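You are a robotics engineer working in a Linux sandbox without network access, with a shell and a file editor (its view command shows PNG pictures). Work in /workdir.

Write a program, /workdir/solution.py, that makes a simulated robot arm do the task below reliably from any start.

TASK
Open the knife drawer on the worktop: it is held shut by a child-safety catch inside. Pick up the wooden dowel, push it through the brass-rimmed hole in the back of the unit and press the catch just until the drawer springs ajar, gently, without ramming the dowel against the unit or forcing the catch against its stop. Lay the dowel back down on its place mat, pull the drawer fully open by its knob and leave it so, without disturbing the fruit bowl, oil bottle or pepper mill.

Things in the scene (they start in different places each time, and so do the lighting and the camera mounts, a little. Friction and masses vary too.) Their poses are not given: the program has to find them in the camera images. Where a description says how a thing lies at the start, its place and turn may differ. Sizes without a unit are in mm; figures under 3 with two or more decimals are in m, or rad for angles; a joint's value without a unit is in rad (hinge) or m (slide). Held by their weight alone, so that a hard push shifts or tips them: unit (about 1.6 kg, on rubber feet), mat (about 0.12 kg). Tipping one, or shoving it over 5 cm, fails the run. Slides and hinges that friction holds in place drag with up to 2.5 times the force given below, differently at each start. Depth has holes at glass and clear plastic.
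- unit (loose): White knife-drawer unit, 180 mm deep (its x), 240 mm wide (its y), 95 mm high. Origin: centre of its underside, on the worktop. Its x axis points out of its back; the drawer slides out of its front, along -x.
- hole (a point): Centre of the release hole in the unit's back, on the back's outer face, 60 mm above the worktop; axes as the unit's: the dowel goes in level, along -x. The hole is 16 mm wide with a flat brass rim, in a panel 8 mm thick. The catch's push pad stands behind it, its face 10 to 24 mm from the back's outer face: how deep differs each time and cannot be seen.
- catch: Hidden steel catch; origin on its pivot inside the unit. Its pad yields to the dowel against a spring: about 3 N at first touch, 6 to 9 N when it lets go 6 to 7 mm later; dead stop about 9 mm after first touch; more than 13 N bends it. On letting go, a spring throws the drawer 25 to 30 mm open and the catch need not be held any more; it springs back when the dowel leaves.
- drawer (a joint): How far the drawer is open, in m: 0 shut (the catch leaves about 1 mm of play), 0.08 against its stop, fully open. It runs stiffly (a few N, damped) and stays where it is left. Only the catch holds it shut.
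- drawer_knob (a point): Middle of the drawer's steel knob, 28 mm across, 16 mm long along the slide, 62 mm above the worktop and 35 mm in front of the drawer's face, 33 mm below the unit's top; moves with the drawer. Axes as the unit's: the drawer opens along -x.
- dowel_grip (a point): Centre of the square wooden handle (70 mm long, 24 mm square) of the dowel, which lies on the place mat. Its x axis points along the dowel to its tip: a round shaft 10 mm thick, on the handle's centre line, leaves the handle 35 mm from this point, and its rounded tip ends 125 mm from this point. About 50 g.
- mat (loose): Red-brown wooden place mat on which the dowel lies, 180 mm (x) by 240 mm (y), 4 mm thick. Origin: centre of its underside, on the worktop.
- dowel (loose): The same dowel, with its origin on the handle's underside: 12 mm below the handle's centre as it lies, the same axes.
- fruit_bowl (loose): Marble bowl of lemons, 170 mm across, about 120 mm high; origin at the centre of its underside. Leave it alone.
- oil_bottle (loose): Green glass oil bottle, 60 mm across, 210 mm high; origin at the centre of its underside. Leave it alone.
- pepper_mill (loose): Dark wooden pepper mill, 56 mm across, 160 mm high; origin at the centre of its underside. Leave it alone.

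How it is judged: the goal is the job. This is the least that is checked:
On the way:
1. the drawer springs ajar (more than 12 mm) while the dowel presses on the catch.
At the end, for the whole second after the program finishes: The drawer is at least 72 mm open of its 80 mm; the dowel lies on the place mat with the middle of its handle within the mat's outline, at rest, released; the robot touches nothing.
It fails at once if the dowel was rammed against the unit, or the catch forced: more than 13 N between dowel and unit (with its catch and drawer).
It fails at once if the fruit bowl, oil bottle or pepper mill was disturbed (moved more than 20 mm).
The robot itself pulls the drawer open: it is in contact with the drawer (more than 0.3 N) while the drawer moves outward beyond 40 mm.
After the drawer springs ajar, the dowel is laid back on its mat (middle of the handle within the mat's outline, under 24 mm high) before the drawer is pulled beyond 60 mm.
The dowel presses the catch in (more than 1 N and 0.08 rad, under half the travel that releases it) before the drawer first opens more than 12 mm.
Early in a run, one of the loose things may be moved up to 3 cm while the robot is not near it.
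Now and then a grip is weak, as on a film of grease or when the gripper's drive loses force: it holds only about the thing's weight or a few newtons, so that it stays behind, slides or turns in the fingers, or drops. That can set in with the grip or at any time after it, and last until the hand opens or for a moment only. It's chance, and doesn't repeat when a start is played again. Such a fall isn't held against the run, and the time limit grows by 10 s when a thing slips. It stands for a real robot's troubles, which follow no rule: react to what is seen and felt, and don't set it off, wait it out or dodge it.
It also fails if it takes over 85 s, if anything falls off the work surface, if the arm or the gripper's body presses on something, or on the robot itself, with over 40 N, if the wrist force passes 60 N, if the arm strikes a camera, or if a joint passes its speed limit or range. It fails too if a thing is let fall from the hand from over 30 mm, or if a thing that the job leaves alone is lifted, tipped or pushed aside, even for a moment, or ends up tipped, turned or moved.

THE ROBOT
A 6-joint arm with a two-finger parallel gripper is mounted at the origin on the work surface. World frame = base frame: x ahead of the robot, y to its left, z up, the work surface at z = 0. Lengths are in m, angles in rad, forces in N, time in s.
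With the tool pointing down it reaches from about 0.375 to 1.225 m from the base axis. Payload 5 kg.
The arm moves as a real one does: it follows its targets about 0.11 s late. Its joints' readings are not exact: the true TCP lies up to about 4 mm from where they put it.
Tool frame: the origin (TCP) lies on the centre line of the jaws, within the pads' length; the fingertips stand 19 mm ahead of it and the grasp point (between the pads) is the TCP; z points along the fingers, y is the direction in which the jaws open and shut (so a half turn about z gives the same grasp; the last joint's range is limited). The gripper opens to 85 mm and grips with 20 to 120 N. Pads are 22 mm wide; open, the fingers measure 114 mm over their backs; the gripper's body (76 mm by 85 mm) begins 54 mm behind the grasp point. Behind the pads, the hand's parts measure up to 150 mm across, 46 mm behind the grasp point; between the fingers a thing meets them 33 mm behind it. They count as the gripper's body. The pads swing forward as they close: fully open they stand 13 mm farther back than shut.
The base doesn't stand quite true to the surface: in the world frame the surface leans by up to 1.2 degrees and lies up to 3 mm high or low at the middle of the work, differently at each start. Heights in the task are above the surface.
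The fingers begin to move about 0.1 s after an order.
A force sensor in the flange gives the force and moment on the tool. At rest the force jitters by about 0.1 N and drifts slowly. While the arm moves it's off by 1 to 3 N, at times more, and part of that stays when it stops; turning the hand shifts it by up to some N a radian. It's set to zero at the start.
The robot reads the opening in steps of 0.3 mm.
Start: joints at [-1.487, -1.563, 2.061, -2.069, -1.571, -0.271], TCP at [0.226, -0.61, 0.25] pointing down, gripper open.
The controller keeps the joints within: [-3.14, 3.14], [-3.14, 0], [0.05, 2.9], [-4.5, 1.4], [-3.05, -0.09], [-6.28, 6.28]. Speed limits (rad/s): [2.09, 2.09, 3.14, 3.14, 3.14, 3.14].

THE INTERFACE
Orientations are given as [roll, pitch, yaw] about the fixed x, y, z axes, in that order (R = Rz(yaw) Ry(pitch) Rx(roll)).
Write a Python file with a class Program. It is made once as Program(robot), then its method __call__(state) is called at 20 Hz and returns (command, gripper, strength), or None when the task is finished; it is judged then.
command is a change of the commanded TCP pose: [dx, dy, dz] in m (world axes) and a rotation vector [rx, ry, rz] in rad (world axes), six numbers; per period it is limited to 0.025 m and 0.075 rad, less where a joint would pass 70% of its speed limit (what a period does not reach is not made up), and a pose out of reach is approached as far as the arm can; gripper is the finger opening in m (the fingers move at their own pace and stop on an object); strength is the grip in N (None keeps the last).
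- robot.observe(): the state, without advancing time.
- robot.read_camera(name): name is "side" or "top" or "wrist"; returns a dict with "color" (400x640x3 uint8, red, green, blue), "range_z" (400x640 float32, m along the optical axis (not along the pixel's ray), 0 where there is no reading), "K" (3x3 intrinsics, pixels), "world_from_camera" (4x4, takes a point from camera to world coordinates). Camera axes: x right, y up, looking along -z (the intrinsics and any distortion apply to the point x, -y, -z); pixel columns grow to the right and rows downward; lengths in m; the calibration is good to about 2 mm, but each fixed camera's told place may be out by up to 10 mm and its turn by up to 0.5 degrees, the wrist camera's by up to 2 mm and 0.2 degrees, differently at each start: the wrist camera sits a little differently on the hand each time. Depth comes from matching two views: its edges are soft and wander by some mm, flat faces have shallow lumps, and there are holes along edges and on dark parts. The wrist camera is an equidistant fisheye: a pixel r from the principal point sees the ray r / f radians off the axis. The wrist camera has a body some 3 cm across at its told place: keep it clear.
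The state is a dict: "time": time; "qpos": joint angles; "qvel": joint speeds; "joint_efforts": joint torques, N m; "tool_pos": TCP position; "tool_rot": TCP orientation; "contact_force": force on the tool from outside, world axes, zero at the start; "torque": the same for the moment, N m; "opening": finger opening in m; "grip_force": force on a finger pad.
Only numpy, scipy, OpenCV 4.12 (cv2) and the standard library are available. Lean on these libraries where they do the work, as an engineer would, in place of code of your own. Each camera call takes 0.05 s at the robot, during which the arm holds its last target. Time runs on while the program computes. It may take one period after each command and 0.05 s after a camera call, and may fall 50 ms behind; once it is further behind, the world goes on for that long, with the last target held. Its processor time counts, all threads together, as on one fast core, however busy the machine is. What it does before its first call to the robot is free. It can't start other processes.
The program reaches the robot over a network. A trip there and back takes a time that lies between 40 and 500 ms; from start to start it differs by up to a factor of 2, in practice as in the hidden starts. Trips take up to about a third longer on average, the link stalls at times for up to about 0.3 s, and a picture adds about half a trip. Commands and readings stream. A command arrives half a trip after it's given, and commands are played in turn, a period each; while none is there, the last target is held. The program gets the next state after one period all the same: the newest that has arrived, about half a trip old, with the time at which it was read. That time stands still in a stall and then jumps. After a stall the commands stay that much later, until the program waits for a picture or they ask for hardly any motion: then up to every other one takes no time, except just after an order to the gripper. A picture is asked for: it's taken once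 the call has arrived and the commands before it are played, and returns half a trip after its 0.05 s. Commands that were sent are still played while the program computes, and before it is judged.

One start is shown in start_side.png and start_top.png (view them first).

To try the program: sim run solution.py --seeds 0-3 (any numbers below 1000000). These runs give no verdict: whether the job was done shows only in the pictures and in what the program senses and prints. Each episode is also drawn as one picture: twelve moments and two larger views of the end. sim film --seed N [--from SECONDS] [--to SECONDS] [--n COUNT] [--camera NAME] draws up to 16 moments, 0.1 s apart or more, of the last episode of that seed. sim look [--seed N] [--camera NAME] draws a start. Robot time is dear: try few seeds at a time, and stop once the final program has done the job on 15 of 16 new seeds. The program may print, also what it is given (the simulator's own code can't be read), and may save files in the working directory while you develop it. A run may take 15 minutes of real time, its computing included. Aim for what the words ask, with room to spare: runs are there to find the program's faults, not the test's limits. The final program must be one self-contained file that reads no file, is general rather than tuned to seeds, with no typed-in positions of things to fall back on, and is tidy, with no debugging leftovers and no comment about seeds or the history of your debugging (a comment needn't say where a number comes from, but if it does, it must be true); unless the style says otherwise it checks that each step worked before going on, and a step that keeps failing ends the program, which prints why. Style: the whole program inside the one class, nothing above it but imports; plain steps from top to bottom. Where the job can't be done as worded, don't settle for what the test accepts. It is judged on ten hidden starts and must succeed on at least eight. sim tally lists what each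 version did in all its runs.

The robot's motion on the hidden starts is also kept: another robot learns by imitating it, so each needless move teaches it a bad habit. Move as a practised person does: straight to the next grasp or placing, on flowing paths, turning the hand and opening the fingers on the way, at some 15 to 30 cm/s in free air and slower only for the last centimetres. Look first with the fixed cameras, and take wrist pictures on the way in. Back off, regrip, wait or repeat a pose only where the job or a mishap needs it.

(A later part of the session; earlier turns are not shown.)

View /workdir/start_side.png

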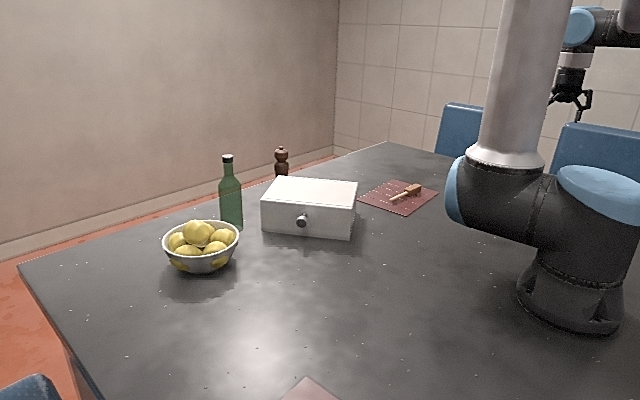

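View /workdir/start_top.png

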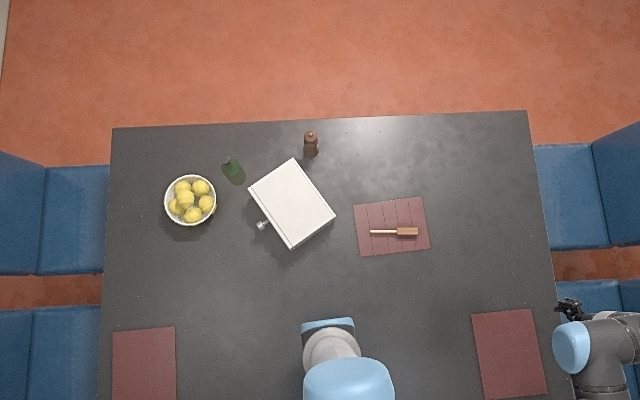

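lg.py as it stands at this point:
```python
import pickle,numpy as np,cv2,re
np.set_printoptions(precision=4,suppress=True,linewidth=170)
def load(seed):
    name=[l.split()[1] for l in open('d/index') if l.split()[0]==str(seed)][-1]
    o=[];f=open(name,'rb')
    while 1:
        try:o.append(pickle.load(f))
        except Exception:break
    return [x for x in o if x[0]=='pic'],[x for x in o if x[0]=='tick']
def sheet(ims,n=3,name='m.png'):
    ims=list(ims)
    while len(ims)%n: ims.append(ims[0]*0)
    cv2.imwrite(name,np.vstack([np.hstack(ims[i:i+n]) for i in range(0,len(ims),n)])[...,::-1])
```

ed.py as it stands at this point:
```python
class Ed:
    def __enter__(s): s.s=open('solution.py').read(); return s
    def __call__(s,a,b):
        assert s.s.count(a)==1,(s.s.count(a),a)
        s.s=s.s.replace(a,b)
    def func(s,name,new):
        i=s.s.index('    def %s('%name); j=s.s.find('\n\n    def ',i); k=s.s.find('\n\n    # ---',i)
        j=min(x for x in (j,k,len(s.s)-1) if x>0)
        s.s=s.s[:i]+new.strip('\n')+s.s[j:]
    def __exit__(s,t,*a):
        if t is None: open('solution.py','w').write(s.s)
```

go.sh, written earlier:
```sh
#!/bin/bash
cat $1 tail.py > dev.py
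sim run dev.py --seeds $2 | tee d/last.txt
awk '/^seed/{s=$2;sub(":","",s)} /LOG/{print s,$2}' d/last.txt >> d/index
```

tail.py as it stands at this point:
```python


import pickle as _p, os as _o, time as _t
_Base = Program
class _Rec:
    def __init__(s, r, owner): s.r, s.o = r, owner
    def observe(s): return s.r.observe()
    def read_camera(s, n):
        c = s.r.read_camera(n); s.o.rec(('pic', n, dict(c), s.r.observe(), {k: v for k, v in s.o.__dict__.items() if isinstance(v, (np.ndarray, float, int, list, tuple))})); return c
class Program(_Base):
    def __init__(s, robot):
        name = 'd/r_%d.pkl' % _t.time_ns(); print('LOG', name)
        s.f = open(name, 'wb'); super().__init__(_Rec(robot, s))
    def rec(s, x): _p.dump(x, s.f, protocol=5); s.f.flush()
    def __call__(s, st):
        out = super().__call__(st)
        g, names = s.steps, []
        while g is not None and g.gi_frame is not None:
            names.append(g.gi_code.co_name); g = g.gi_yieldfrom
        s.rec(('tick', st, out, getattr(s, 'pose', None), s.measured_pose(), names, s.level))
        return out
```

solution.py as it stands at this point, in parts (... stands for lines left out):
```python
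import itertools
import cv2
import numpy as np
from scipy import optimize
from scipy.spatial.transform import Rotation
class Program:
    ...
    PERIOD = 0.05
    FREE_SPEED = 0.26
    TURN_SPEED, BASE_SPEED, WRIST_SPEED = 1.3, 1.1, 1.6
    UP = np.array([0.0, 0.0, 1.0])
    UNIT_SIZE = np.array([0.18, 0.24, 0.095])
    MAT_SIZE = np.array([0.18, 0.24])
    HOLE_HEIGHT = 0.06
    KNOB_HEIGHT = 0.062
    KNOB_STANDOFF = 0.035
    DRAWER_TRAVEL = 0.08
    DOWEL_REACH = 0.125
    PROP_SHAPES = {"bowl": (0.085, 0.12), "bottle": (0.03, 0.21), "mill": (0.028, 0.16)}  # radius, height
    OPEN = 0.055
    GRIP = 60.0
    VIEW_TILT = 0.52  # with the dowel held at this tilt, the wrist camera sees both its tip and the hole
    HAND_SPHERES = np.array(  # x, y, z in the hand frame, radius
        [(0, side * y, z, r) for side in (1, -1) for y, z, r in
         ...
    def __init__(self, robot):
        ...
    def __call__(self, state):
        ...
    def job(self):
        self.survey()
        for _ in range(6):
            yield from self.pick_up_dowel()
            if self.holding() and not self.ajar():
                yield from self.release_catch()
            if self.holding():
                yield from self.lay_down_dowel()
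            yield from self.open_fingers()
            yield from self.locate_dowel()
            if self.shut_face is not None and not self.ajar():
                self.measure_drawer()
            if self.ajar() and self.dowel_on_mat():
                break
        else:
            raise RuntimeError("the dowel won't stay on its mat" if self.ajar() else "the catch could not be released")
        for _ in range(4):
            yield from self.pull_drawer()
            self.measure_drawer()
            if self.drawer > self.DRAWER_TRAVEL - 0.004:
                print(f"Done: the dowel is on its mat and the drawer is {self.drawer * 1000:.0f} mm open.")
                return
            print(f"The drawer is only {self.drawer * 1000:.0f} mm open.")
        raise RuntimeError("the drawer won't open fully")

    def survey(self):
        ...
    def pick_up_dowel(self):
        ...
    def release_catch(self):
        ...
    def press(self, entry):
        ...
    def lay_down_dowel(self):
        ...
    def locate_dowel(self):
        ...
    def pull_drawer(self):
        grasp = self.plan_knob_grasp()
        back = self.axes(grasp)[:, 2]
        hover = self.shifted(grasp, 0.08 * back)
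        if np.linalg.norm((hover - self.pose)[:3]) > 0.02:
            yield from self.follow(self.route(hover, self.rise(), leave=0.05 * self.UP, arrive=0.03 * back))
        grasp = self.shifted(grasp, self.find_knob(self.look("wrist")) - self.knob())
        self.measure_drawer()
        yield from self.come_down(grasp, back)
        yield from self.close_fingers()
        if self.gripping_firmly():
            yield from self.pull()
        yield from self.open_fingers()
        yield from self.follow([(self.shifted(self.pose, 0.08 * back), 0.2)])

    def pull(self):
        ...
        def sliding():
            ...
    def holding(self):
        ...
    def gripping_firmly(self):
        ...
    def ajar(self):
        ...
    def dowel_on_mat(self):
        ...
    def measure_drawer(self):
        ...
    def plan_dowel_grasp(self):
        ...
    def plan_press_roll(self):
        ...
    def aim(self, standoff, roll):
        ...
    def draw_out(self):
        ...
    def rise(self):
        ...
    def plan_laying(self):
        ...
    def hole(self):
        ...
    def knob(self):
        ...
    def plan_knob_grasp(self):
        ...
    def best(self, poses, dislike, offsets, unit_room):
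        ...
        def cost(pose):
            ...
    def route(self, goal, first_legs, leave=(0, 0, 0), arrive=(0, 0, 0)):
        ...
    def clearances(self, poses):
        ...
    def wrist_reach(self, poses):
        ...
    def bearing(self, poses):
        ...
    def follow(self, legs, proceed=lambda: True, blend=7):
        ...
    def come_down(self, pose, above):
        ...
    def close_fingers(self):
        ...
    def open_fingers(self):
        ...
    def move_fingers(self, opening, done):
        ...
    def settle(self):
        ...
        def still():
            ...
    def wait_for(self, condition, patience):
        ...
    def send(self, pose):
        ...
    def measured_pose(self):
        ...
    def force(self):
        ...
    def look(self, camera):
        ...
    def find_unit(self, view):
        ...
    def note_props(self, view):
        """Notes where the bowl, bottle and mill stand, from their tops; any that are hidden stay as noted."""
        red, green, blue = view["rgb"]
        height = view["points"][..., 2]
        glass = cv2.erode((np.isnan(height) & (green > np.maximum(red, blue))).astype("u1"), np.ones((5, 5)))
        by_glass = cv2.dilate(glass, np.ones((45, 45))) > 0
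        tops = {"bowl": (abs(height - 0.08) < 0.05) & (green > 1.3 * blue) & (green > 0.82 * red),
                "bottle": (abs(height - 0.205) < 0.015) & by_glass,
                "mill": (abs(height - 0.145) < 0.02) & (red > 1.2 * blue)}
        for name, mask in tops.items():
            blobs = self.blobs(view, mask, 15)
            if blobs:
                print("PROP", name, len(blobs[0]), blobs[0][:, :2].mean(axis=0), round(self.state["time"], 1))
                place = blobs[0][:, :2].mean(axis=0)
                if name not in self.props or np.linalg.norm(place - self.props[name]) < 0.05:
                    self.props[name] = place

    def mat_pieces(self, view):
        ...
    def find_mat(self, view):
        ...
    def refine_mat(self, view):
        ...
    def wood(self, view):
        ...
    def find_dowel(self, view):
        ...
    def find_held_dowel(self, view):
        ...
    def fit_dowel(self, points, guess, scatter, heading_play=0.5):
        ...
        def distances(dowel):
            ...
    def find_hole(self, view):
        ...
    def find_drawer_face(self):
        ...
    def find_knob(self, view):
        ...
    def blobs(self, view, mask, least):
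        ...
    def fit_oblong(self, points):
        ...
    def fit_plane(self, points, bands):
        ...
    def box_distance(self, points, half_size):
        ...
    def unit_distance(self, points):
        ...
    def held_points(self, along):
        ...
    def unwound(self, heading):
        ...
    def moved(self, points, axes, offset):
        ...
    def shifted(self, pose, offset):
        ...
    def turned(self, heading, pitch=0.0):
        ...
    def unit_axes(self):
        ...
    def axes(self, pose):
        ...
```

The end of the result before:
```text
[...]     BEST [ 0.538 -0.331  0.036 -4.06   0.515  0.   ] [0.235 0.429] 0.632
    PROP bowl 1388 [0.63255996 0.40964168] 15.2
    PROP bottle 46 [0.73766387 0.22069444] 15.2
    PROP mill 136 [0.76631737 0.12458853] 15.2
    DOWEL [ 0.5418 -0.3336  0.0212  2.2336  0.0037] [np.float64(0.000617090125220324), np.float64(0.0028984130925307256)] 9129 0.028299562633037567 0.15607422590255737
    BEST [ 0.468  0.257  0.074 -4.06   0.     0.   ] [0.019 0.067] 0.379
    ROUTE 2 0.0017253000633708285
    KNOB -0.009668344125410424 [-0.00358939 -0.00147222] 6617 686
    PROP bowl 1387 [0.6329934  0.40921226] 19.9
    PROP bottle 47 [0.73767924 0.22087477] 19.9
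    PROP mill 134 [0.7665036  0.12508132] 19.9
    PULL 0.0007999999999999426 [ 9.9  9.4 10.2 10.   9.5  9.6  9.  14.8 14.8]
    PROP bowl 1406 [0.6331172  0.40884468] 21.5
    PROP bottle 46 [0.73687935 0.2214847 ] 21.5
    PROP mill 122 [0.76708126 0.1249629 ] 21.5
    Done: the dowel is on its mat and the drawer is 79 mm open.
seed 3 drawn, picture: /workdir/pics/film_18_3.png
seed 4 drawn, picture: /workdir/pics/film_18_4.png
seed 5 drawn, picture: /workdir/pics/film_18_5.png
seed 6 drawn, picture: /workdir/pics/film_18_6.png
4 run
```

```bash
cd /workdir; sim film --seed 5 --from 14 --to 20.5 --n 12 --camera side; sim film --seed 4 --from 8.0 --to 10.5 --n 6 --camera wrist; python3 -c "
from lg import *
for s in (3,4,5,6):
    p,t=load(s);last=None
    for x in t:
        k=x[5][1:3]
        if k!=last: print('%.1f %s'%(x[1]['time'],'/'.join(k)),end='; ');last=k
    print()
"
```

```text
picture: /workdir/pics/part_0_5.png
picture: /workdir/pics/part_1_4.png
0.0 pick_up_dowel/follow; 1.8 pick_up_dowel/come_down; 3.0 pick_up_dowel/close_fingers; 3.4 release_catch/follow; 7.2 release_catch/press; 10.9 lay_down_dowel/follow; 13.2 lay_down_dowel/come_down; 14.1 open_fingers/move_fingers; 14.5 pull_drawer/follow; 17.2 pull_drawer/come_down; 18.6 pull_drawer/close_fingers; 19.0 pull_drawer/pull; 20.1 pull_drawer/open_fingers; 20.4 pull_drawer/follow; 21.1 ; 
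0.0 pick_up_dowel/follow; 2.0 pick_up_dowel/come_down; 3.1 pick_up_dowel/close_fingers; 3.5 release_catch/follow; 7.7 release_catch/press; 11.0 lay_down_dowel/follow; 13.9 lay_down_dowel/come_down; 14.8 open_fingers/move_fingers; 15.1 pull_drawer/follow; 18.5 pull_drawer/come_down; 19.8 pull_drawer/close_fingers; 20.1 pull_drawer/pull; 21.2 pull_drawer/open_fingers; 21.5 pull_drawer/follow; 22.2 ; 
0.0 pick_up_dowel/follow; 2.7 pick_up_dowel/come_down; 3.8 pick_up_dowel/close_fingers; 4.3 release_catch/follow; 7.1 release_catch/press; 10.1 lay_down_dowel/follow; 11.6 lay_down_dowel/come_down; 12.5 open_fingers/move_fingers; 12.8 pull_drawer/follow; 15.5 pull_drawer/come_down; 16.8 pull_drawer/close_fingers; 17.1 pull_drawer/pull; 18.3 pull_drawer/open_fingers; 18.6 pull_drawer/follow; 19.3 ; 
0.0 pick_up_dowel/follow; 2.7 pick_up_dowel/come_down; 4.0 pick_up_dowel/close_fingers; 4.5 release_catch/follow; 7.7 release_catch/press; 11.5 lay_down_dowel/follow; 13.9 lay_down_dowel/come_down; 14.9 open_fingers/move_fingers; 15.3 pull_drawer/follow; 18.4 pull_drawer/come_down; 19.7 pull_drawer/close_fingers; 20.1 pull_drawer/pull; 21.3 pull_drawer/open_fingers; 21.6 pull_drawer/follow; 22.3 ;
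```

View /workdir/pics/part_0_5.png

View /workdir/pics/part_1_4.png

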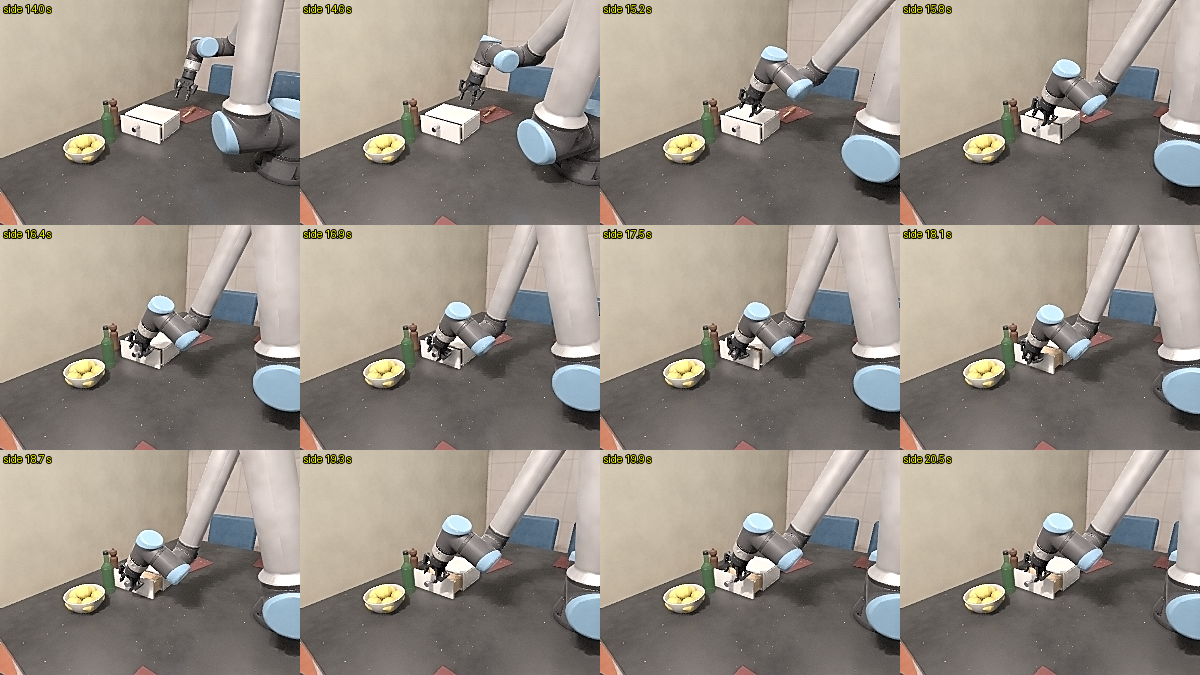

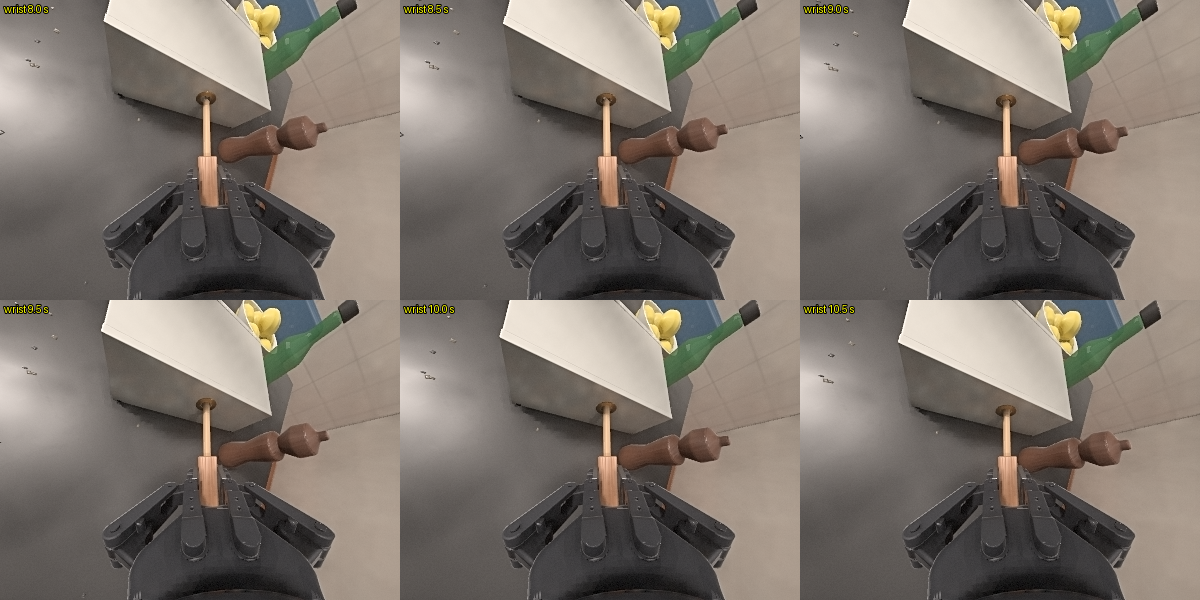

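```bash
cd /workdir; python3 - <<'E'
from ed import Ed
with Ed() as rep:
  rep("if self.shut_face is not None and not self.ajar():","if self.shut_face is not None:")
  rep('''        self.measure_drawer()
        yield from self.come_down(grasp, back)''','''        yield from self.come_down(grasp, back)''')
  rep('''                print("PROP", name, len(blobs[0]), blobs[0][:, :2].mean(axis=0), round(self.state["time"], 1))
''','')
  rep('''            blobs = self.blobs(view, mask, 15)
''','''            blobs = self.blobs(view, mask, {"bowl": 600, "bottle": 20, "mill": 60}[name])
''')
E
sed -i 's/^import pickle as _p/np.set_printoptions(precision=4,suppress=True,linewidth=200,legacy="1.25")\nimport pickle as _p/' tail.py
./go.sh solution.py 28,20,32,22,18,23 ; grep -v -e LOG -e printed -e drawn -e SETTLE d/last.txt | cut -c1-170
```

```text
seed 28: ran (22.67 s, 0.06 s of it while the program computed)
  peaks (forces smoothed over 0.04 s; joint_speed as a share of its limit): {'wrist_N': 10.73, 'joint_speed': 0.49}
    DOWEL [ 0.5253 -0.1726  0.015  -0.627  -0.0262] [0.0037947103775829295, 0.0021957482612559413] 262 0.0354432612657547 0.15932083129882812
    BEST [ 0.529 -0.176  0.028 -0.627  0.28   0.   ] [0.032 0.254] 0.34
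    ROUTE 1 -0.01865029769990774
    DOWEL [ 0.5257 -0.1788  0.0175 -0.6337 -0.0056] [0.00308446391437626, 0.0005257263642878837] 4311 0.025313107296824455 0.16487586498260498
    BEST [ 0.53  -0.182  0.031 -0.634  0.4    0.   ] [0.034 0.259] 0.316
    BEST [ 0.569 -0.209  0.073  1.781  0.4    0.   ] [-0.031  0.241] 0.5
    ROUTE 1 0.0
    HOLE [ 0.5255 -0.0637  0.065 ] 0.9042152762413025 0.0 -0.0016699475427190491 0.007231370601200421 -0.012118686504825034
    HELD [-0.01    0.0005 -0.0101 -0.0018 -0.4059] [-0.0097 -0.     -0.01    0.     -0.4   ] 0.0008488539602288253 8425
    HOLE [ 0.5256 -0.064   0.064 ] 0.9258783459663391 0.0 0.0008787472289794154 0.011774087369160758 -0.00016917318813668546
    HELD [-0.0099  0.0003 -0.0102  0.0008 -0.4053] [-0.01    0.0005 -0.0101 -0.0018 -0.4059] 0.0008469045206081369 8442
    TOUCH 0.020132356733467856 0.020603738796198253 0.022800000000000004 [ 3.8875 -0.5056  0.4488] [0.2773 0.2882 0.2451]
    STEP 0.0065 0.00561 [5.2604 0.0376 0.4855] 0.00066981465
    STEP 0.007 0.00628 [ 4.9528 -0.0255  0.8235] 0.00018499792
    STEP 0.0075 0.00687 [4.4668 0.0499 0.8835] 0.023284718
    BEST [ 0.568 -0.26   0.032  1.781  0.405  0.   ] [0.08  0.288] 0.559
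    ROUTE 1 0.0
    HELD [-0.0098  0.0007 -0.0103 -0.002  -0.4047] [-0.0099  0.0003 -0.0102  0.0008 -0.4053] 0.000852826844118802 8505
    BEST [ 0.563 -0.252  0.034  1.781  0.405  0.   ] [0.071 0.287] 0.549
    DOWEL [ 0.563  -0.2552  0.0194  1.7795  0.0051] [0.0006609211541998322, 0.0028315054501484387] 9212 0.025866733863949776 0.15815423429012299
    BEST [0.475 0.173 0.07  1.782 0.    0.   ] [0.019 0.1  ] 0.354
    ROUTE 3 -0.0008163857149527179
    KNOB -0.0012458866556881304 [-0.004  -0.0035] 5894 623
    PULL 0.000829289321881353 [ 0.8  0.   0.1 -0.6 -1.1 -0.8 -0.8 -0.6 -1.   0.1  1.   1.1  1.8]
    Done: the dowel is on its mat and the drawer is 79 mm open.
seed 20: ran (22.02 s, 0.06 s of it while the program computed)
  peaks (forces smoothed over 0.04 s; joint_speed as a share of its limit): {'wrist_N': 9.58, 'joint_speed': 0.5}
    DOWEL [ 0.4242 -0.2392  0.0143  4.5001  0.0013] [0.002026819744698314, 0.003517291285437207] 281 0.03179919347167015 0.16398192942142487
    BEST [ 0.423 -0.244  0.027 -1.783  0.52   0.   ] [0.059 0.259] 0.315
    ROUTE 1 -0.04927281835211755
    DOWEL [ 0.4236 -0.2259  0.0142  4.528  -0.0179] [0.0006747320105952588, 0.0028908231939562394] 4053 0.02644527144730091 0.1640775501728058
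    BEST [ 0.423 -0.231  0.027 -1.755  0.52   0.   ] [0.046 0.255] 0.307
    BEST [ 0.535 -0.196  0.073 -4.351  0.52   0.   ] [-0.031  0.232] 0.497
    ROUTE 1 -0.0013754837522289565
    HOLE [ 0.4864 -0.0777  0.062 ] 0.9038829207420349 0.0 0.019984490215525147 0.0129479708473052 0.01177673329713225
    HELD [-0.0115 -0.0004 -0.0089  0.0018 -0.5396] [-0.0108 -0.     -0.0088  0.     -0.52  ] 0.0007517117053011992 7681
    HOLE [ 0.4865 -0.0779  0.062 ] 0.924737274646759 0.0 0.001806852920237573 0.012158461536943787 -0.0002997211934433417
    HELD [-0.0115 -0.0004 -0.0089  0.0018 -0.5392] [-0.0115 -0.0004 -0.0089  0.0018 -0.5396] 0.0008278568000103165 7802
    TOUCH 0.015686934291762596 0.016226029734462785 0.018249999999999978 [ 2.4321 -0.381   0.312 ] [0.2396 0.2805 0.2635]
    STEP 0.0065 0.00553 [ 4.9342 -0.7769  0.4938] -0.0002387166
    STEP 0.007 0.00621 [ 5.2213 -1.1589  1.5569] 9.737909e-06
    STEP 0.0075 0.00679 [ 5.1757 -0.9842  0.7393] 0.011831149
    BEST [ 0.458 -0.29   0.028 -4.375  0.539  0.   ] [0.069 0.373] 0.529
    ROUTE 1 0.0
    HELD [-0.0114 -0.0003 -0.009   0.002  -0.5394] [-0.0115 -0.0004 -0.0089  0.0018 -0.5392] 0.0009252860253707331 7974
    BEST [ 0.451 -0.272  0.031 -4.375  0.539  0.   ] [0.051 0.368] 0.512
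    DOWEL [ 0.4532 -0.276   0.0159  1.9149  0.0054] [0.0006359784770566267, 0.002874178835915066] 8958 0.027205534279346466 0.15542003512382507
    BEST [ 0.406  0.149  0.068 -4.373  0.     0.   ] [0.019 0.149] 0.276
    ROUTE 3 -0.0008163857149526624
    KNOB -0.002642561563211493 [-0.0045 -0.0009] 6032 642
    PULL 0.0008000000000000198 [19.2 19.  19.3 19.  19.1 18.4 18.  21.2 22.  22. ]
    Done: the dowel is on its mat and the drawer is 79 mm open.
seed 32: ran (30.06 s, 0.06 s of it while the program computed)
  peaks (forces smoothed over 0.04 s; joint_speed as a share of its limit): {'wrist_N': 10.75, 'joint_speed': 0.39}
    DOWEL [ 0.3816 -0.2866  0.0145  0.901  -0.0321] [0.0036791206761034607, 0.001942038252061652] 313 0.03231474384665489 0.1634272038936615
    BEST [ 0.385 -0.283  0.027  0.901  0.52   0.   ] [0.153 0.495] 0.345
    ROUTE 1 -0.1087633627375423
    DOWEL [ 0.3814 -0.2982  0.02    0.862   0.0022] [0.0030944383396236358, 0.0005570973446711846] 4184 0.02678295411169529 0.1636458784341812
    BEST [ 0.385 -0.294  0.033  0.862  0.52   0.   ] [0.163 0.503] 0.349
    BEST [ 0.692 -0.211  0.073  2.203  0.52   0.   ] [-0.031  0.222] 0.667
    ROUTE 7 0.00478279557654105
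    HOLE [ 0.6373 -0.103   0.0645] 0.8510039448738098 0.04637809187279152 -0.0016820319722953196 0.0025928570810075484 0.020527899186891328
    HELD [-0.0118 -0.0004 -0.0084  0.002  -0.5183] [-0.0108 -0.     -0.0088  0.     -0.52  ] 0.0008213638986831658 7822
    The grip on the dowel has given way.
    BEST [ 0.45  -0.383  0.034  2.203  0.518  0.   ] [0.182 0.5  ] 0.596
    ROUTE 3 0.006812988737497161
    HELD [-0.0146 -0.0003 -0.0114  0.0017 -0.5246] [-0.0118 -0.0004 -0.0084  0.002  -0.5183] 0.0008033660560227344 7339
    BEST [ 0.442 -0.376  0.039  2.203  0.525  0.   ] [0.177 0.498] 0.587
    DOWEL [ 0.4451 -0.3789  0.0211  2.2049 -0.0025] [0.0006400830086572418, 0.0029060251407180956] 8517 0.027071332558989525 0.15655682981014252
    BEST [ 0.442 -0.375  0.034  2.205  0.52   0.   ] [0.176 0.5  ] 0.585
    BEST [ 0.72  -0.216  0.078  2.205  0.52   0.   ] [-0.031  0.208] 0.696
    ROUTE 4 -0.0025666361324023362
    HOLE [ 0.6374 -0.1024  0.065 ] 0.9161981344223022 0.0 -0.0018805559555388493 -0.005124555496996741 -0.0009273024678689867
    HELD [-0.0118 -0.0001 -0.0085 -0.0003 -0.5223] [-0.0108 -0.     -0.0088  0.     -0.52  ] 0.0007186237205928582 7711
    HOLE [ 0.6372 -0.103   0.0655] 0.9312694072723389 0.0 -0.000765119477757037 0.007108765988259799 -8.658955662517551e-05
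    HELD [-0.0123 -0.0003 -0.0083  0.0013 -0.5222] [-0.0118 -0.0001 -0.0085 -0.0003 -0.5223] 0.0007459379446564232 7744
    TOUCH 0.023847697275490833 0.024475219626819446 0.026400000000000024 [ 3.0789 -0.8222  0.2145] [0.2711 0.2763 0.2714]
    STEP 0.0065 0.00545 [ 5.8742 -0.3685 -0.9722] -0.00030893087
    STEP 0.007 0.00616 [ 6.0491 -0.8263 -0.643 ] -0.00010462105
    STEP 0.0075 0.00682 [ 5.4466 -0.4809  0.1311] 0.004417509
    STEP 0.008 0.00721 [ 5.5594 -0.322   0.1601] 0.025027253
    BEST [ 0.442 -0.376  0.035  2.206  0.522  0.   ] [0.177 0.499] 0.587
    ROUTE 4 0.004896560369881182
    HELD [-0.0109 -0.0002 -0.0091  0.0005 -0.5225] [-0.0123 -0.0003 -0.0083  0.0013 -0.5222] 0.0008818722405955559 7910
    BEST [ 0.449 -0.38   0.035  2.206  0.523  0.   ] [0.179 0.499] 0.594
    DOWEL [ 0.4521 -0.3835  0.0212  2.2137 -0.0034] [0.0005938075492594399, 0.0028216599411691012] 8904 0.02704179845750332 0.15389502048492432
    BEST [0.493 0.092 0.072 2.207 0.    0.   ] [0.019 0.163] 0.328
    ROUTE 2 0.0030919910126802133
    KNOB -0.0032977651024063415 [-0.0034 -0.0044] 6060 639
    PULL 0.0008000000000000562 [-2.  -1.7 -2.6 -3.3 -2.4 -3.1 -2.7  1.7  1.7]
    Done: the dowel is on its mat and the drawer is 81 mm open.
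seed 22: ran (43.26 s, 0.12 s of it while the program computed)
  peaks (forces smoothed over 0.04 s; joint_speed as a share of its limit): {'wrist_N': 9.63, 'joint_speed': 0.54}
    DOWEL [ 0.453  -0.192   0.0153  3.0348 -0.0236] [0.0022372880675316275, 0.0036183864932137913] 335 0.03566237911581993 0.16182932257652283
    BEST [ 0.448 -0.191  0.028 -3.248  0.52   0.   ] [0.135 0.224] 0.484
    ROUTE 1 -0.1056775944582856
    DOWEL [ 0.4555 -0.1843  0.0163  3.0424  0.0072] [0.0006046807785449209, 0.003161450530372656] 3990 0.025850005447864532 0.16332103312015533
    BEST [ 0.45  -0.184  0.029 -3.241  0.52   0.   ] [0.128 0.217] 0.484
    BEST [ 0.771 -0.022  0.071 -3.774  0.52  -0.55 ] [-0.031 -0.027] 0.661
    ROUTE 4 0.006884849733364826
    HOLE [0.6843 0.0623 0.062 ] 0.7973734140396118 0.09673144876325088 -0.009424817774770715 0.010155954254676313 0.019468506170290306
    HELD [-0.0029 -0.0005 -0.014   0.002  -0.5212] [-0.0108  0.     -0.0088  0.     -0.52  ] 0.0014944417071762152 8897
    HOLE [0.6848 0.0626 0.0615] 0.9090587496757507 0.0 -0.0004990711364781338 0.007692741215554201 -0.00029836308709481726
    HELD [ 0.0005 -0.0008 -0.0159  0.002  -0.5261] [-0.0029 -0.0005 -0.014   0.002  -0.5212] 0.0019505139005102114 9490
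    HELD [ 0.0006 -0.0008 -0.016   0.002  -0.5265] [-0.0029 -0.0005 -0.014   0.002  -0.5212] 0.001957098365198297 9490
    HELD [ 0.0005 -0.0008 -0.0159  0.002  -0.5262] [-0.0029 -0.0005 -0.014   0.002  -0.5212] 0.0019502026332730421 9490
    HELD [ 0.0006 -0.0008 -0.016   0.0019 -0.5265] [-0.0029 -0.0005 -0.014   0.002  -0.5212] 0.001956267743336779 9490
    The dowel has shifted in the hand.
    BEST [ 0.525 -0.265  0.031 -3.767  0.521  0.   ] [0.187 0.283] 0.596
    ROUTE 5 0.004804107698711091
    HELD [-0.0094 -0.0005 -0.0101  0.002  -0.5168] [-0.0029 -0.0005 -0.014   0.002  -0.5212] 0.0009025270387270767 7907
    BEST [ 0.524 -0.261  0.031 -3.767  0.517  0.   ] [0.184 0.281] 0.591
    DOWEL [ 0.527  -0.2625  0.0164  2.5277  0.0036] [0.0006286122668755783, 0.002928567737359473] 8854 0.026251427829265594 0.15473780035972595
    BEST [ 0.523 -0.26   0.029 -3.755  0.52   0.   ] [0.182 0.28 ] 0.591
    BEST [ 0.799 -0.019  0.075 -3.764  0.52   0.   ] [-0.031 -0.035] 0.746
    ROUTE 4 0.0035471850462396176
    HOLE [0.6842 0.063  0.0615] 0.9031431078910828 0.0 -0.000866038284465008 0.009192102327411956 -0.00117474290388031
    HELD [-0.0106 -0.0005 -0.0091  0.0003 -0.5155] [-0.0108  0.     -0.0088  0.     -0.52  ] 0.0008992594373852772 7864
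    HOLE [0.6844 0.0629 0.061 ] 0.9125604033470154 0.0 -0.0004470677405382988 0.011841569294273342 -0.0003089847443036437
    HELD [-0.0003 -0.0008 -0.0148  0.002  -0.5163] [-0.0106 -0.0005 -0.0091  0.0003 -0.5155] 0.0015824012039671314 8797
    The catch has not let go.
    BEST [ 0.532 -0.268  0.031 -3.765  0.516  0.   ] [0.189 0.281] 0.602
    ROUTE 5 0.005674922837189629
    HELD [-0.012  -0.0006 -0.0082  0.002  -0.5162] [-0.0003 -0.0008 -0.0148  0.002  -0.5163] 0.0008753249590931155 7904
    BEST [ 0.521 -0.257  0.031 -3.765  0.516  0.   ] [0.18  0.279] 0.586
    DOWEL [ 0.5258 -0.2593  0.0165  2.5264  0.0035] [0.0006198408534738873, 0.0027573744576406684] 8773 0.026154756546020508 0.15391607582569122
    BEST [ 0.522 -0.256  0.03  -3.757  0.52   0.   ] [0.179 0.282] 0.588
    BEST [ 0.798 -0.019  0.074 -3.763  0.52   0.   ] [-0.031 -0.032] 0.746
    ROUTE 4 0.0037931267588817916
    HOLE [0.6843 0.063  0.0615] 0.9026220440864563 0.0 0.0011793587208271538 0.013345958188708104 -0.0006647345489326359
    HELD [-0.0128 -0.0007 -0.0081  0.002  -0.5145] [-0.0108 -0.     -0.0088  0.     -0.52  ] 0.0008316459703340579 7863
    HOLE [0.6844 0.0629 0.061 ] 0.9214739799499512 0.0 0.00048406418337816316 0.010390970108581374 -0.0003053331913207176
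    HELD [-0.0123 -0.0005 -0.0082  0.0016 -0.5184] [-0.0128 -0.0007 -0.0081  0.002  -0.5145] 0.0010482415052236022 7973
    TOUCH 0.023514991913525466 0.023956164693706768 0.0269377187900349 [4.0716 0.0559 0.2689] [0.2733 0.3452 0.2699]
    STEP 0.0065 0.00569 [ 5.9911  0.1799 -0.505 ] 0.00030892342
    STEP 0.007 0.00622 [ 5.4426 -0.3979  0.009 ] 0.00097568333
    STEP 0.0075 0.0068 [5.2138 0.1365 0.1466] 0.024941415
    BEST [ 0.52  -0.257  0.031 -3.766  0.518  0.   ] [0.18  0.283] 0.587
    ROUTE 5 0.005745945548421394
    HELD [-0.0128 -0.0005 -0.008   0.002  -0.5154] [-0.0123 -0.0005 -0.0082  0.0016 -0.5184] 0.0008409940513062122 7837
    BEST [ 0.519 -0.26   0.031 -3.766  0.515  0.   ] [0.183 0.286] 0.586
    DOWEL [ 0.524  -0.2625  0.0165  2.5171  0.003 ] [0.0006630405510066767, 0.0028214406188503552] 8818 0.025929346680641174 0.15656603872776031
    BEST [ 0.489  0.204  0.067 -3.764  0.     0.   ] [0.019 0.113] 0.351
    ROUTE 2 -0.000816385714952704
    KNOB -0.0036507155699289223 [-0.0019 -0.0024] 6188 630
    PULL 0.0007999999999999999 [3.2 3.3 3.3 3.3 2.3 2.6 2.5 2.9 1.8 7.7 7.7]
    Done: the dowel is on its mat and the drawer is 80 mm open.
seed 18: ran (35.01 s)
  peaks (forces smoothed over 0.04 s; joint_speed as a share of its limit): {'wrist_N': 10.76, 'joint_speed': 0.41}
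    DOWEL [ 0.5544 -0.2694  0.0153  0.6674 -0.0346] [0.0036449582855956333, 0.002319346966817886] 308 0.03916177526116371 0.16357706487178802
    BEST [ 0.558 -0.266  0.028  0.667  0.52   0.   ] [0.153 0.275] 0.425
    ROUTE 1 -0.10892765427862992
    DOWEL [ 0.5503 -0.2714  0.0214  0.6642 -0.0023] [0.003047198696645545, 0.0005880396267476043] 4287 0.026281196624040604 0.16403356194496155
    BEST [ 0.554 -0.268  0.034  0.664  0.52   0.   ] [0.156 0.28 ] 0.423
    BEST [ 0.772 -0.129  0.071  2.209  0.52  -0.55 ] [-0.031  0.01 ] 0.642
    ROUTE 1 0.0
    HOLE [0.6963 0.0139 0.0665] 0.9192530512809753 0.0 -0.0018050871844797244 0.008560347679858644 -0.020589580831427014
    HELD [-0.0113 -0.001  -0.0085  0.002  -0.5225] [-0.0108  0.     -0.0088  0.     -0.52  ] 0.0007232835198888563 7904
    HOLE [0.696  0.0134 0.0665] 0.9274088144302368 0.0 -0.000985988051562497 0.008282995484409753 -0.0002219718393702571
    HELD [-0.0109 -0.0008 -0.0087  0.0015 -0.5226] [-0.0113 -0.001  -0.0085  0.002  -0.5225] 0.0007060878966931161 7980
    The catch has not let go.
    BEST [ 0.582 -0.344  0.035  2.209  0.523  0.   ] [0.205 0.267] 0.678
    ROUTE 1 0.0
    HELD [-0.0115 -0.0006 -0.0084 -0.002  -0.5219] [-0.0109 -0.0008 -0.0087  0.0015 -0.5226] 0.0005409597662672229 7906
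    BEST [ 0.576 -0.341  0.037  2.209  0.522  0.   ] [0.205 0.269] 0.672
    DOWEL [ 0.5799 -0.3438  0.0228  2.2108 -0.0031] [0.0006330694182196897, 0.002902081665809638] 9123 0.02830345556139946 0.15645062923431396
    BEST [ 0.577 -0.34   0.036  2.211  0.52   0.   ] [0.248 0.268] 0.671
    BEST [ 0.774 -0.103  0.078  2.212  0.52  -0.55 ] [-0.031 -0.009] 0.635
    ROUTE 1 0.0
    The grip on the dowel has given way.
    BEST [ 0.577 -0.341  0.037  2.211  0.52   0.   ] [0.205 0.267] 0.673
    ROUTE 1 -0.13281037409119018
    HELD [-0.0114 -0.0009 -0.0086  0.002  -0.5203] [-0.0108  0.     -0.0088  0.     -0.52  ] 0.0005682084700022625 7854
    BEST [ 0.581 -0.342  0.037  2.211  0.52   0.   ] [0.204 0.265] 0.676
    DOWEL [ 0.5842 -0.3447  0.0228  2.2117 -0.0016] [0.0005956697999870949, 0.002860822962176622] 9075 0.025670114904642105 0.15714502334594727
    BEST [ 0.581 -0.341  0.036  2.212  0.52   0.   ] [0.249 0.265] 0.676
    BEST [ 0.774 -0.103  0.078  2.212  0.52  -0.55 ] [-0.031 -0.008] 0.635
    ROUTE 1 0.0
    The grip on the dowel has given way.
    BEST [ 0.582 -0.342  0.037  2.212  0.52   0.   ] [0.204 0.266] 0.677
    ROUTE 1 -0.13197126854049496
    HELD [-0.0109 -0.0009 -0.0089  0.0019 -0.5213] [-0.0108 -0.     -0.0088  0.     -0.52  ] 0.0005868989398946399 7787
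    BEST [ 0.577 -0.341  0.037  2.212  0.521  0.   ] [0.205 0.269] 0.673
    DOWEL [ 0.5808 -0.3446  0.0228  2.2105 -0.0006] [0.0006284416572196492, 0.0028684683202667995] 8970 0.026638314127922058 0.1541980504989624
    BEST [ 0.578 -0.341  0.036  2.21   0.52   0.   ] [0.249 0.269] 0.673
    BEST [ 0.774 -0.103  0.078  2.212  0.52  -0.55 ] [-0.031 -0.007] 0.635
    ROUTE 1 0.0
    HOLE [0.6961 0.0141 0.0665] 0.9131671190261841 0.0 -0.0001709108963553669 0.005513429421674524 -0.000979318448982537
    HELD [-0.0135 -0.001  -0.0074  0.0016 -0.5209] [-0.0108 -0.     -0.0088  0.     -0.52  ] 0.0007351069506026534 7773
    HOLE [0.696  0.0134 0.066 ] 0.9220879077911377 0.0 0.0005400411153076314 0.007840683111180526 -0.00010651943164778876
    HELD [-0.0129 -0.0008 -0.0079 -0.002  -0.5218] [-0.0135 -0.001  -0.0074  0.0016 -0.5209] 0.0007230248976387107 7816
    TOUCH 0.012934933683227817 0.013340210074669076 0.015600000000000025 [ 3.8366 -0.292   0.1535] [0.2273 0.2725 0.2755]
    STEP 0.0065 0.00552 [ 5.575  -0.21    2.0563] -0.0001893267
    STEP 0.007 0.00625 [ 5.3076 -0.4227  2.133 ] 0.0012847632
    STEP 0.0075 0.00674 [ 6.065  -0.4741  2.0899] 0.019148156
    BEST [ 0.576 -0.339  0.037  2.213  0.522  0.   ] [0.205 0.269] 0.671
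    ROUTE 1 0.0
    HELD [-0.0133 -0.0007 -0.0076 -0.002  -0.5215] [-0.0129 -0.0008 -0.0079 -0.002  -0.5218] 0.00058875270383296 7567
    BEST [ 0.579 -0.342  0.037  2.213  0.522  0.   ] [0.206 0.268] 0.675
    DOWEL [ 0.5832 -0.3448  0.0227  2.2164 -0.0021] [0.000619244091490491, 0.0028399012769418134] 9041 0.025277450680732727 0.15475448966026306
    BEST [0.552 0.207 0.072 2.211 0.    0.   ] [0.019 0.089] 0.429
    ROUTE 2 0.0031237682542388998
    KNOB -0.0028899221075905923 [-0.0034 -0.0033] 6346 632
    PULL 0.0008000000000000018 [ 8.9  9.4 10.3  9.6  9.   9.   9.3  8.7 13.6 13.6]
    Done: the dowel is on its mat and the drawer is 79 mm open.
seed 23: ran (19.77 s)
  peaks (forces smoothed over 0.04 s; joint_speed as a share of its limit): {'wrist_N': 11.23, 'joint_speed': 0.34}
    DOWEL [ 0.5163 -0.3217  0.0146  1.0321 -0.0032] [0.003960048915233199, 0.0023214857377580234] 283 0.037250131368637085 0.1607988476753235
    BEST [ 0.519 -0.317  0.028  1.032  0.52   0.   ] [0.197 0.367] 0.484
    ROUTE 1 -0.15301001388800722
    DOWEL [ 0.5178 -0.3152  0.0216  1.0108 -0.0006] [0.0029549269834191947, 0.0005780072877221274] 4230 0.025753578171133995 0.16327062249183655
    BEST [ 0.52  -0.311  0.035  1.011  0.52   0.   ] [0.19  0.361] 0.477
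    BEST [ 0.565 -0.227  0.073  1.603  0.52   0.   ] [-0.031  0.203] 0.513
    ROUTE 1 -0.009207972893961532
    HOLE [ 0.5725 -0.1012  0.066 ] 0.9121271371841431 0.0 0.008537999507582935 0.005276358319479955 0.013988439068861502
    HELD [-0.0122 -0.0005 -0.0079  0.0017 -0.521 ] [-0.0108  0.     -0.0088  0.     -0.52  ] 0.0008118062802324531 8033
    HOLE [ 0.5725 -0.1013  0.066 ] 0.9218730330467224 0.0 -0.001384206019296386 0.0025555764218787892 -0.00034872654487484684
    HELD [-0.0117 -0.0005 -0.0082  0.0013 -0.5202] [-0.0122 -0.0005 -0.0079  0.0017 -0.521 ] 0.0008342843638822506 8062
    TOUCH 0.01626896516725172 0.01678622861974344 0.01872492136767043 [ 3.3562 -0.4284  0.6289] [0.2266 0.2615 0.2241]
    STEP 0.0065 0.00581 [ 5.8129 -1.011   0.3661] 0.001087442
    STEP 0.007 0.00635 [ 5.4311 -1.3811  0.87  ] 0.001444675
    STEP 0.0075 0.00682 [ 5.2619 -0.9996  1.156 ] 0.017383695
    BEST [ 0.546 -0.279  0.036  1.595  0.52   0.   ] [0.057 0.264] 0.555
    ROUTE 1 0.0
    HELD [-0.0114 -0.0003 -0.0084  0.0009 -0.52  ] [-0.0117 -0.0005 -0.0082  0.0013 -0.5202] 0.0007290943995775728 7941
    BEST [ 0.541 -0.279  0.036  1.595  0.52   0.   ] [0.057 0.268] 0.552
    DOWEL [ 0.5417 -0.2842  0.0221  1.6041 -0.0005] [0.0006459516269071038, 0.002869779754695383] 9145 0.026315968483686447 0.15547393262386322
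    BEST [0.566 0.14  0.072 1.596 0.    0.   ] [0.019 0.084] 0.437
    ROUTE 3 -0.0008163857149526971
    KNOB -0.0015443581398110542 [-0.0045 -0.0019] 6087 609
    PULL 0.0008000000000000107 [4.2 3.8 4.5 4.1 3.6 3.9 3.5 8.2 8.2]
    Done: the dowel is on its mat and the drawer is 79 mm open.
6 run
```

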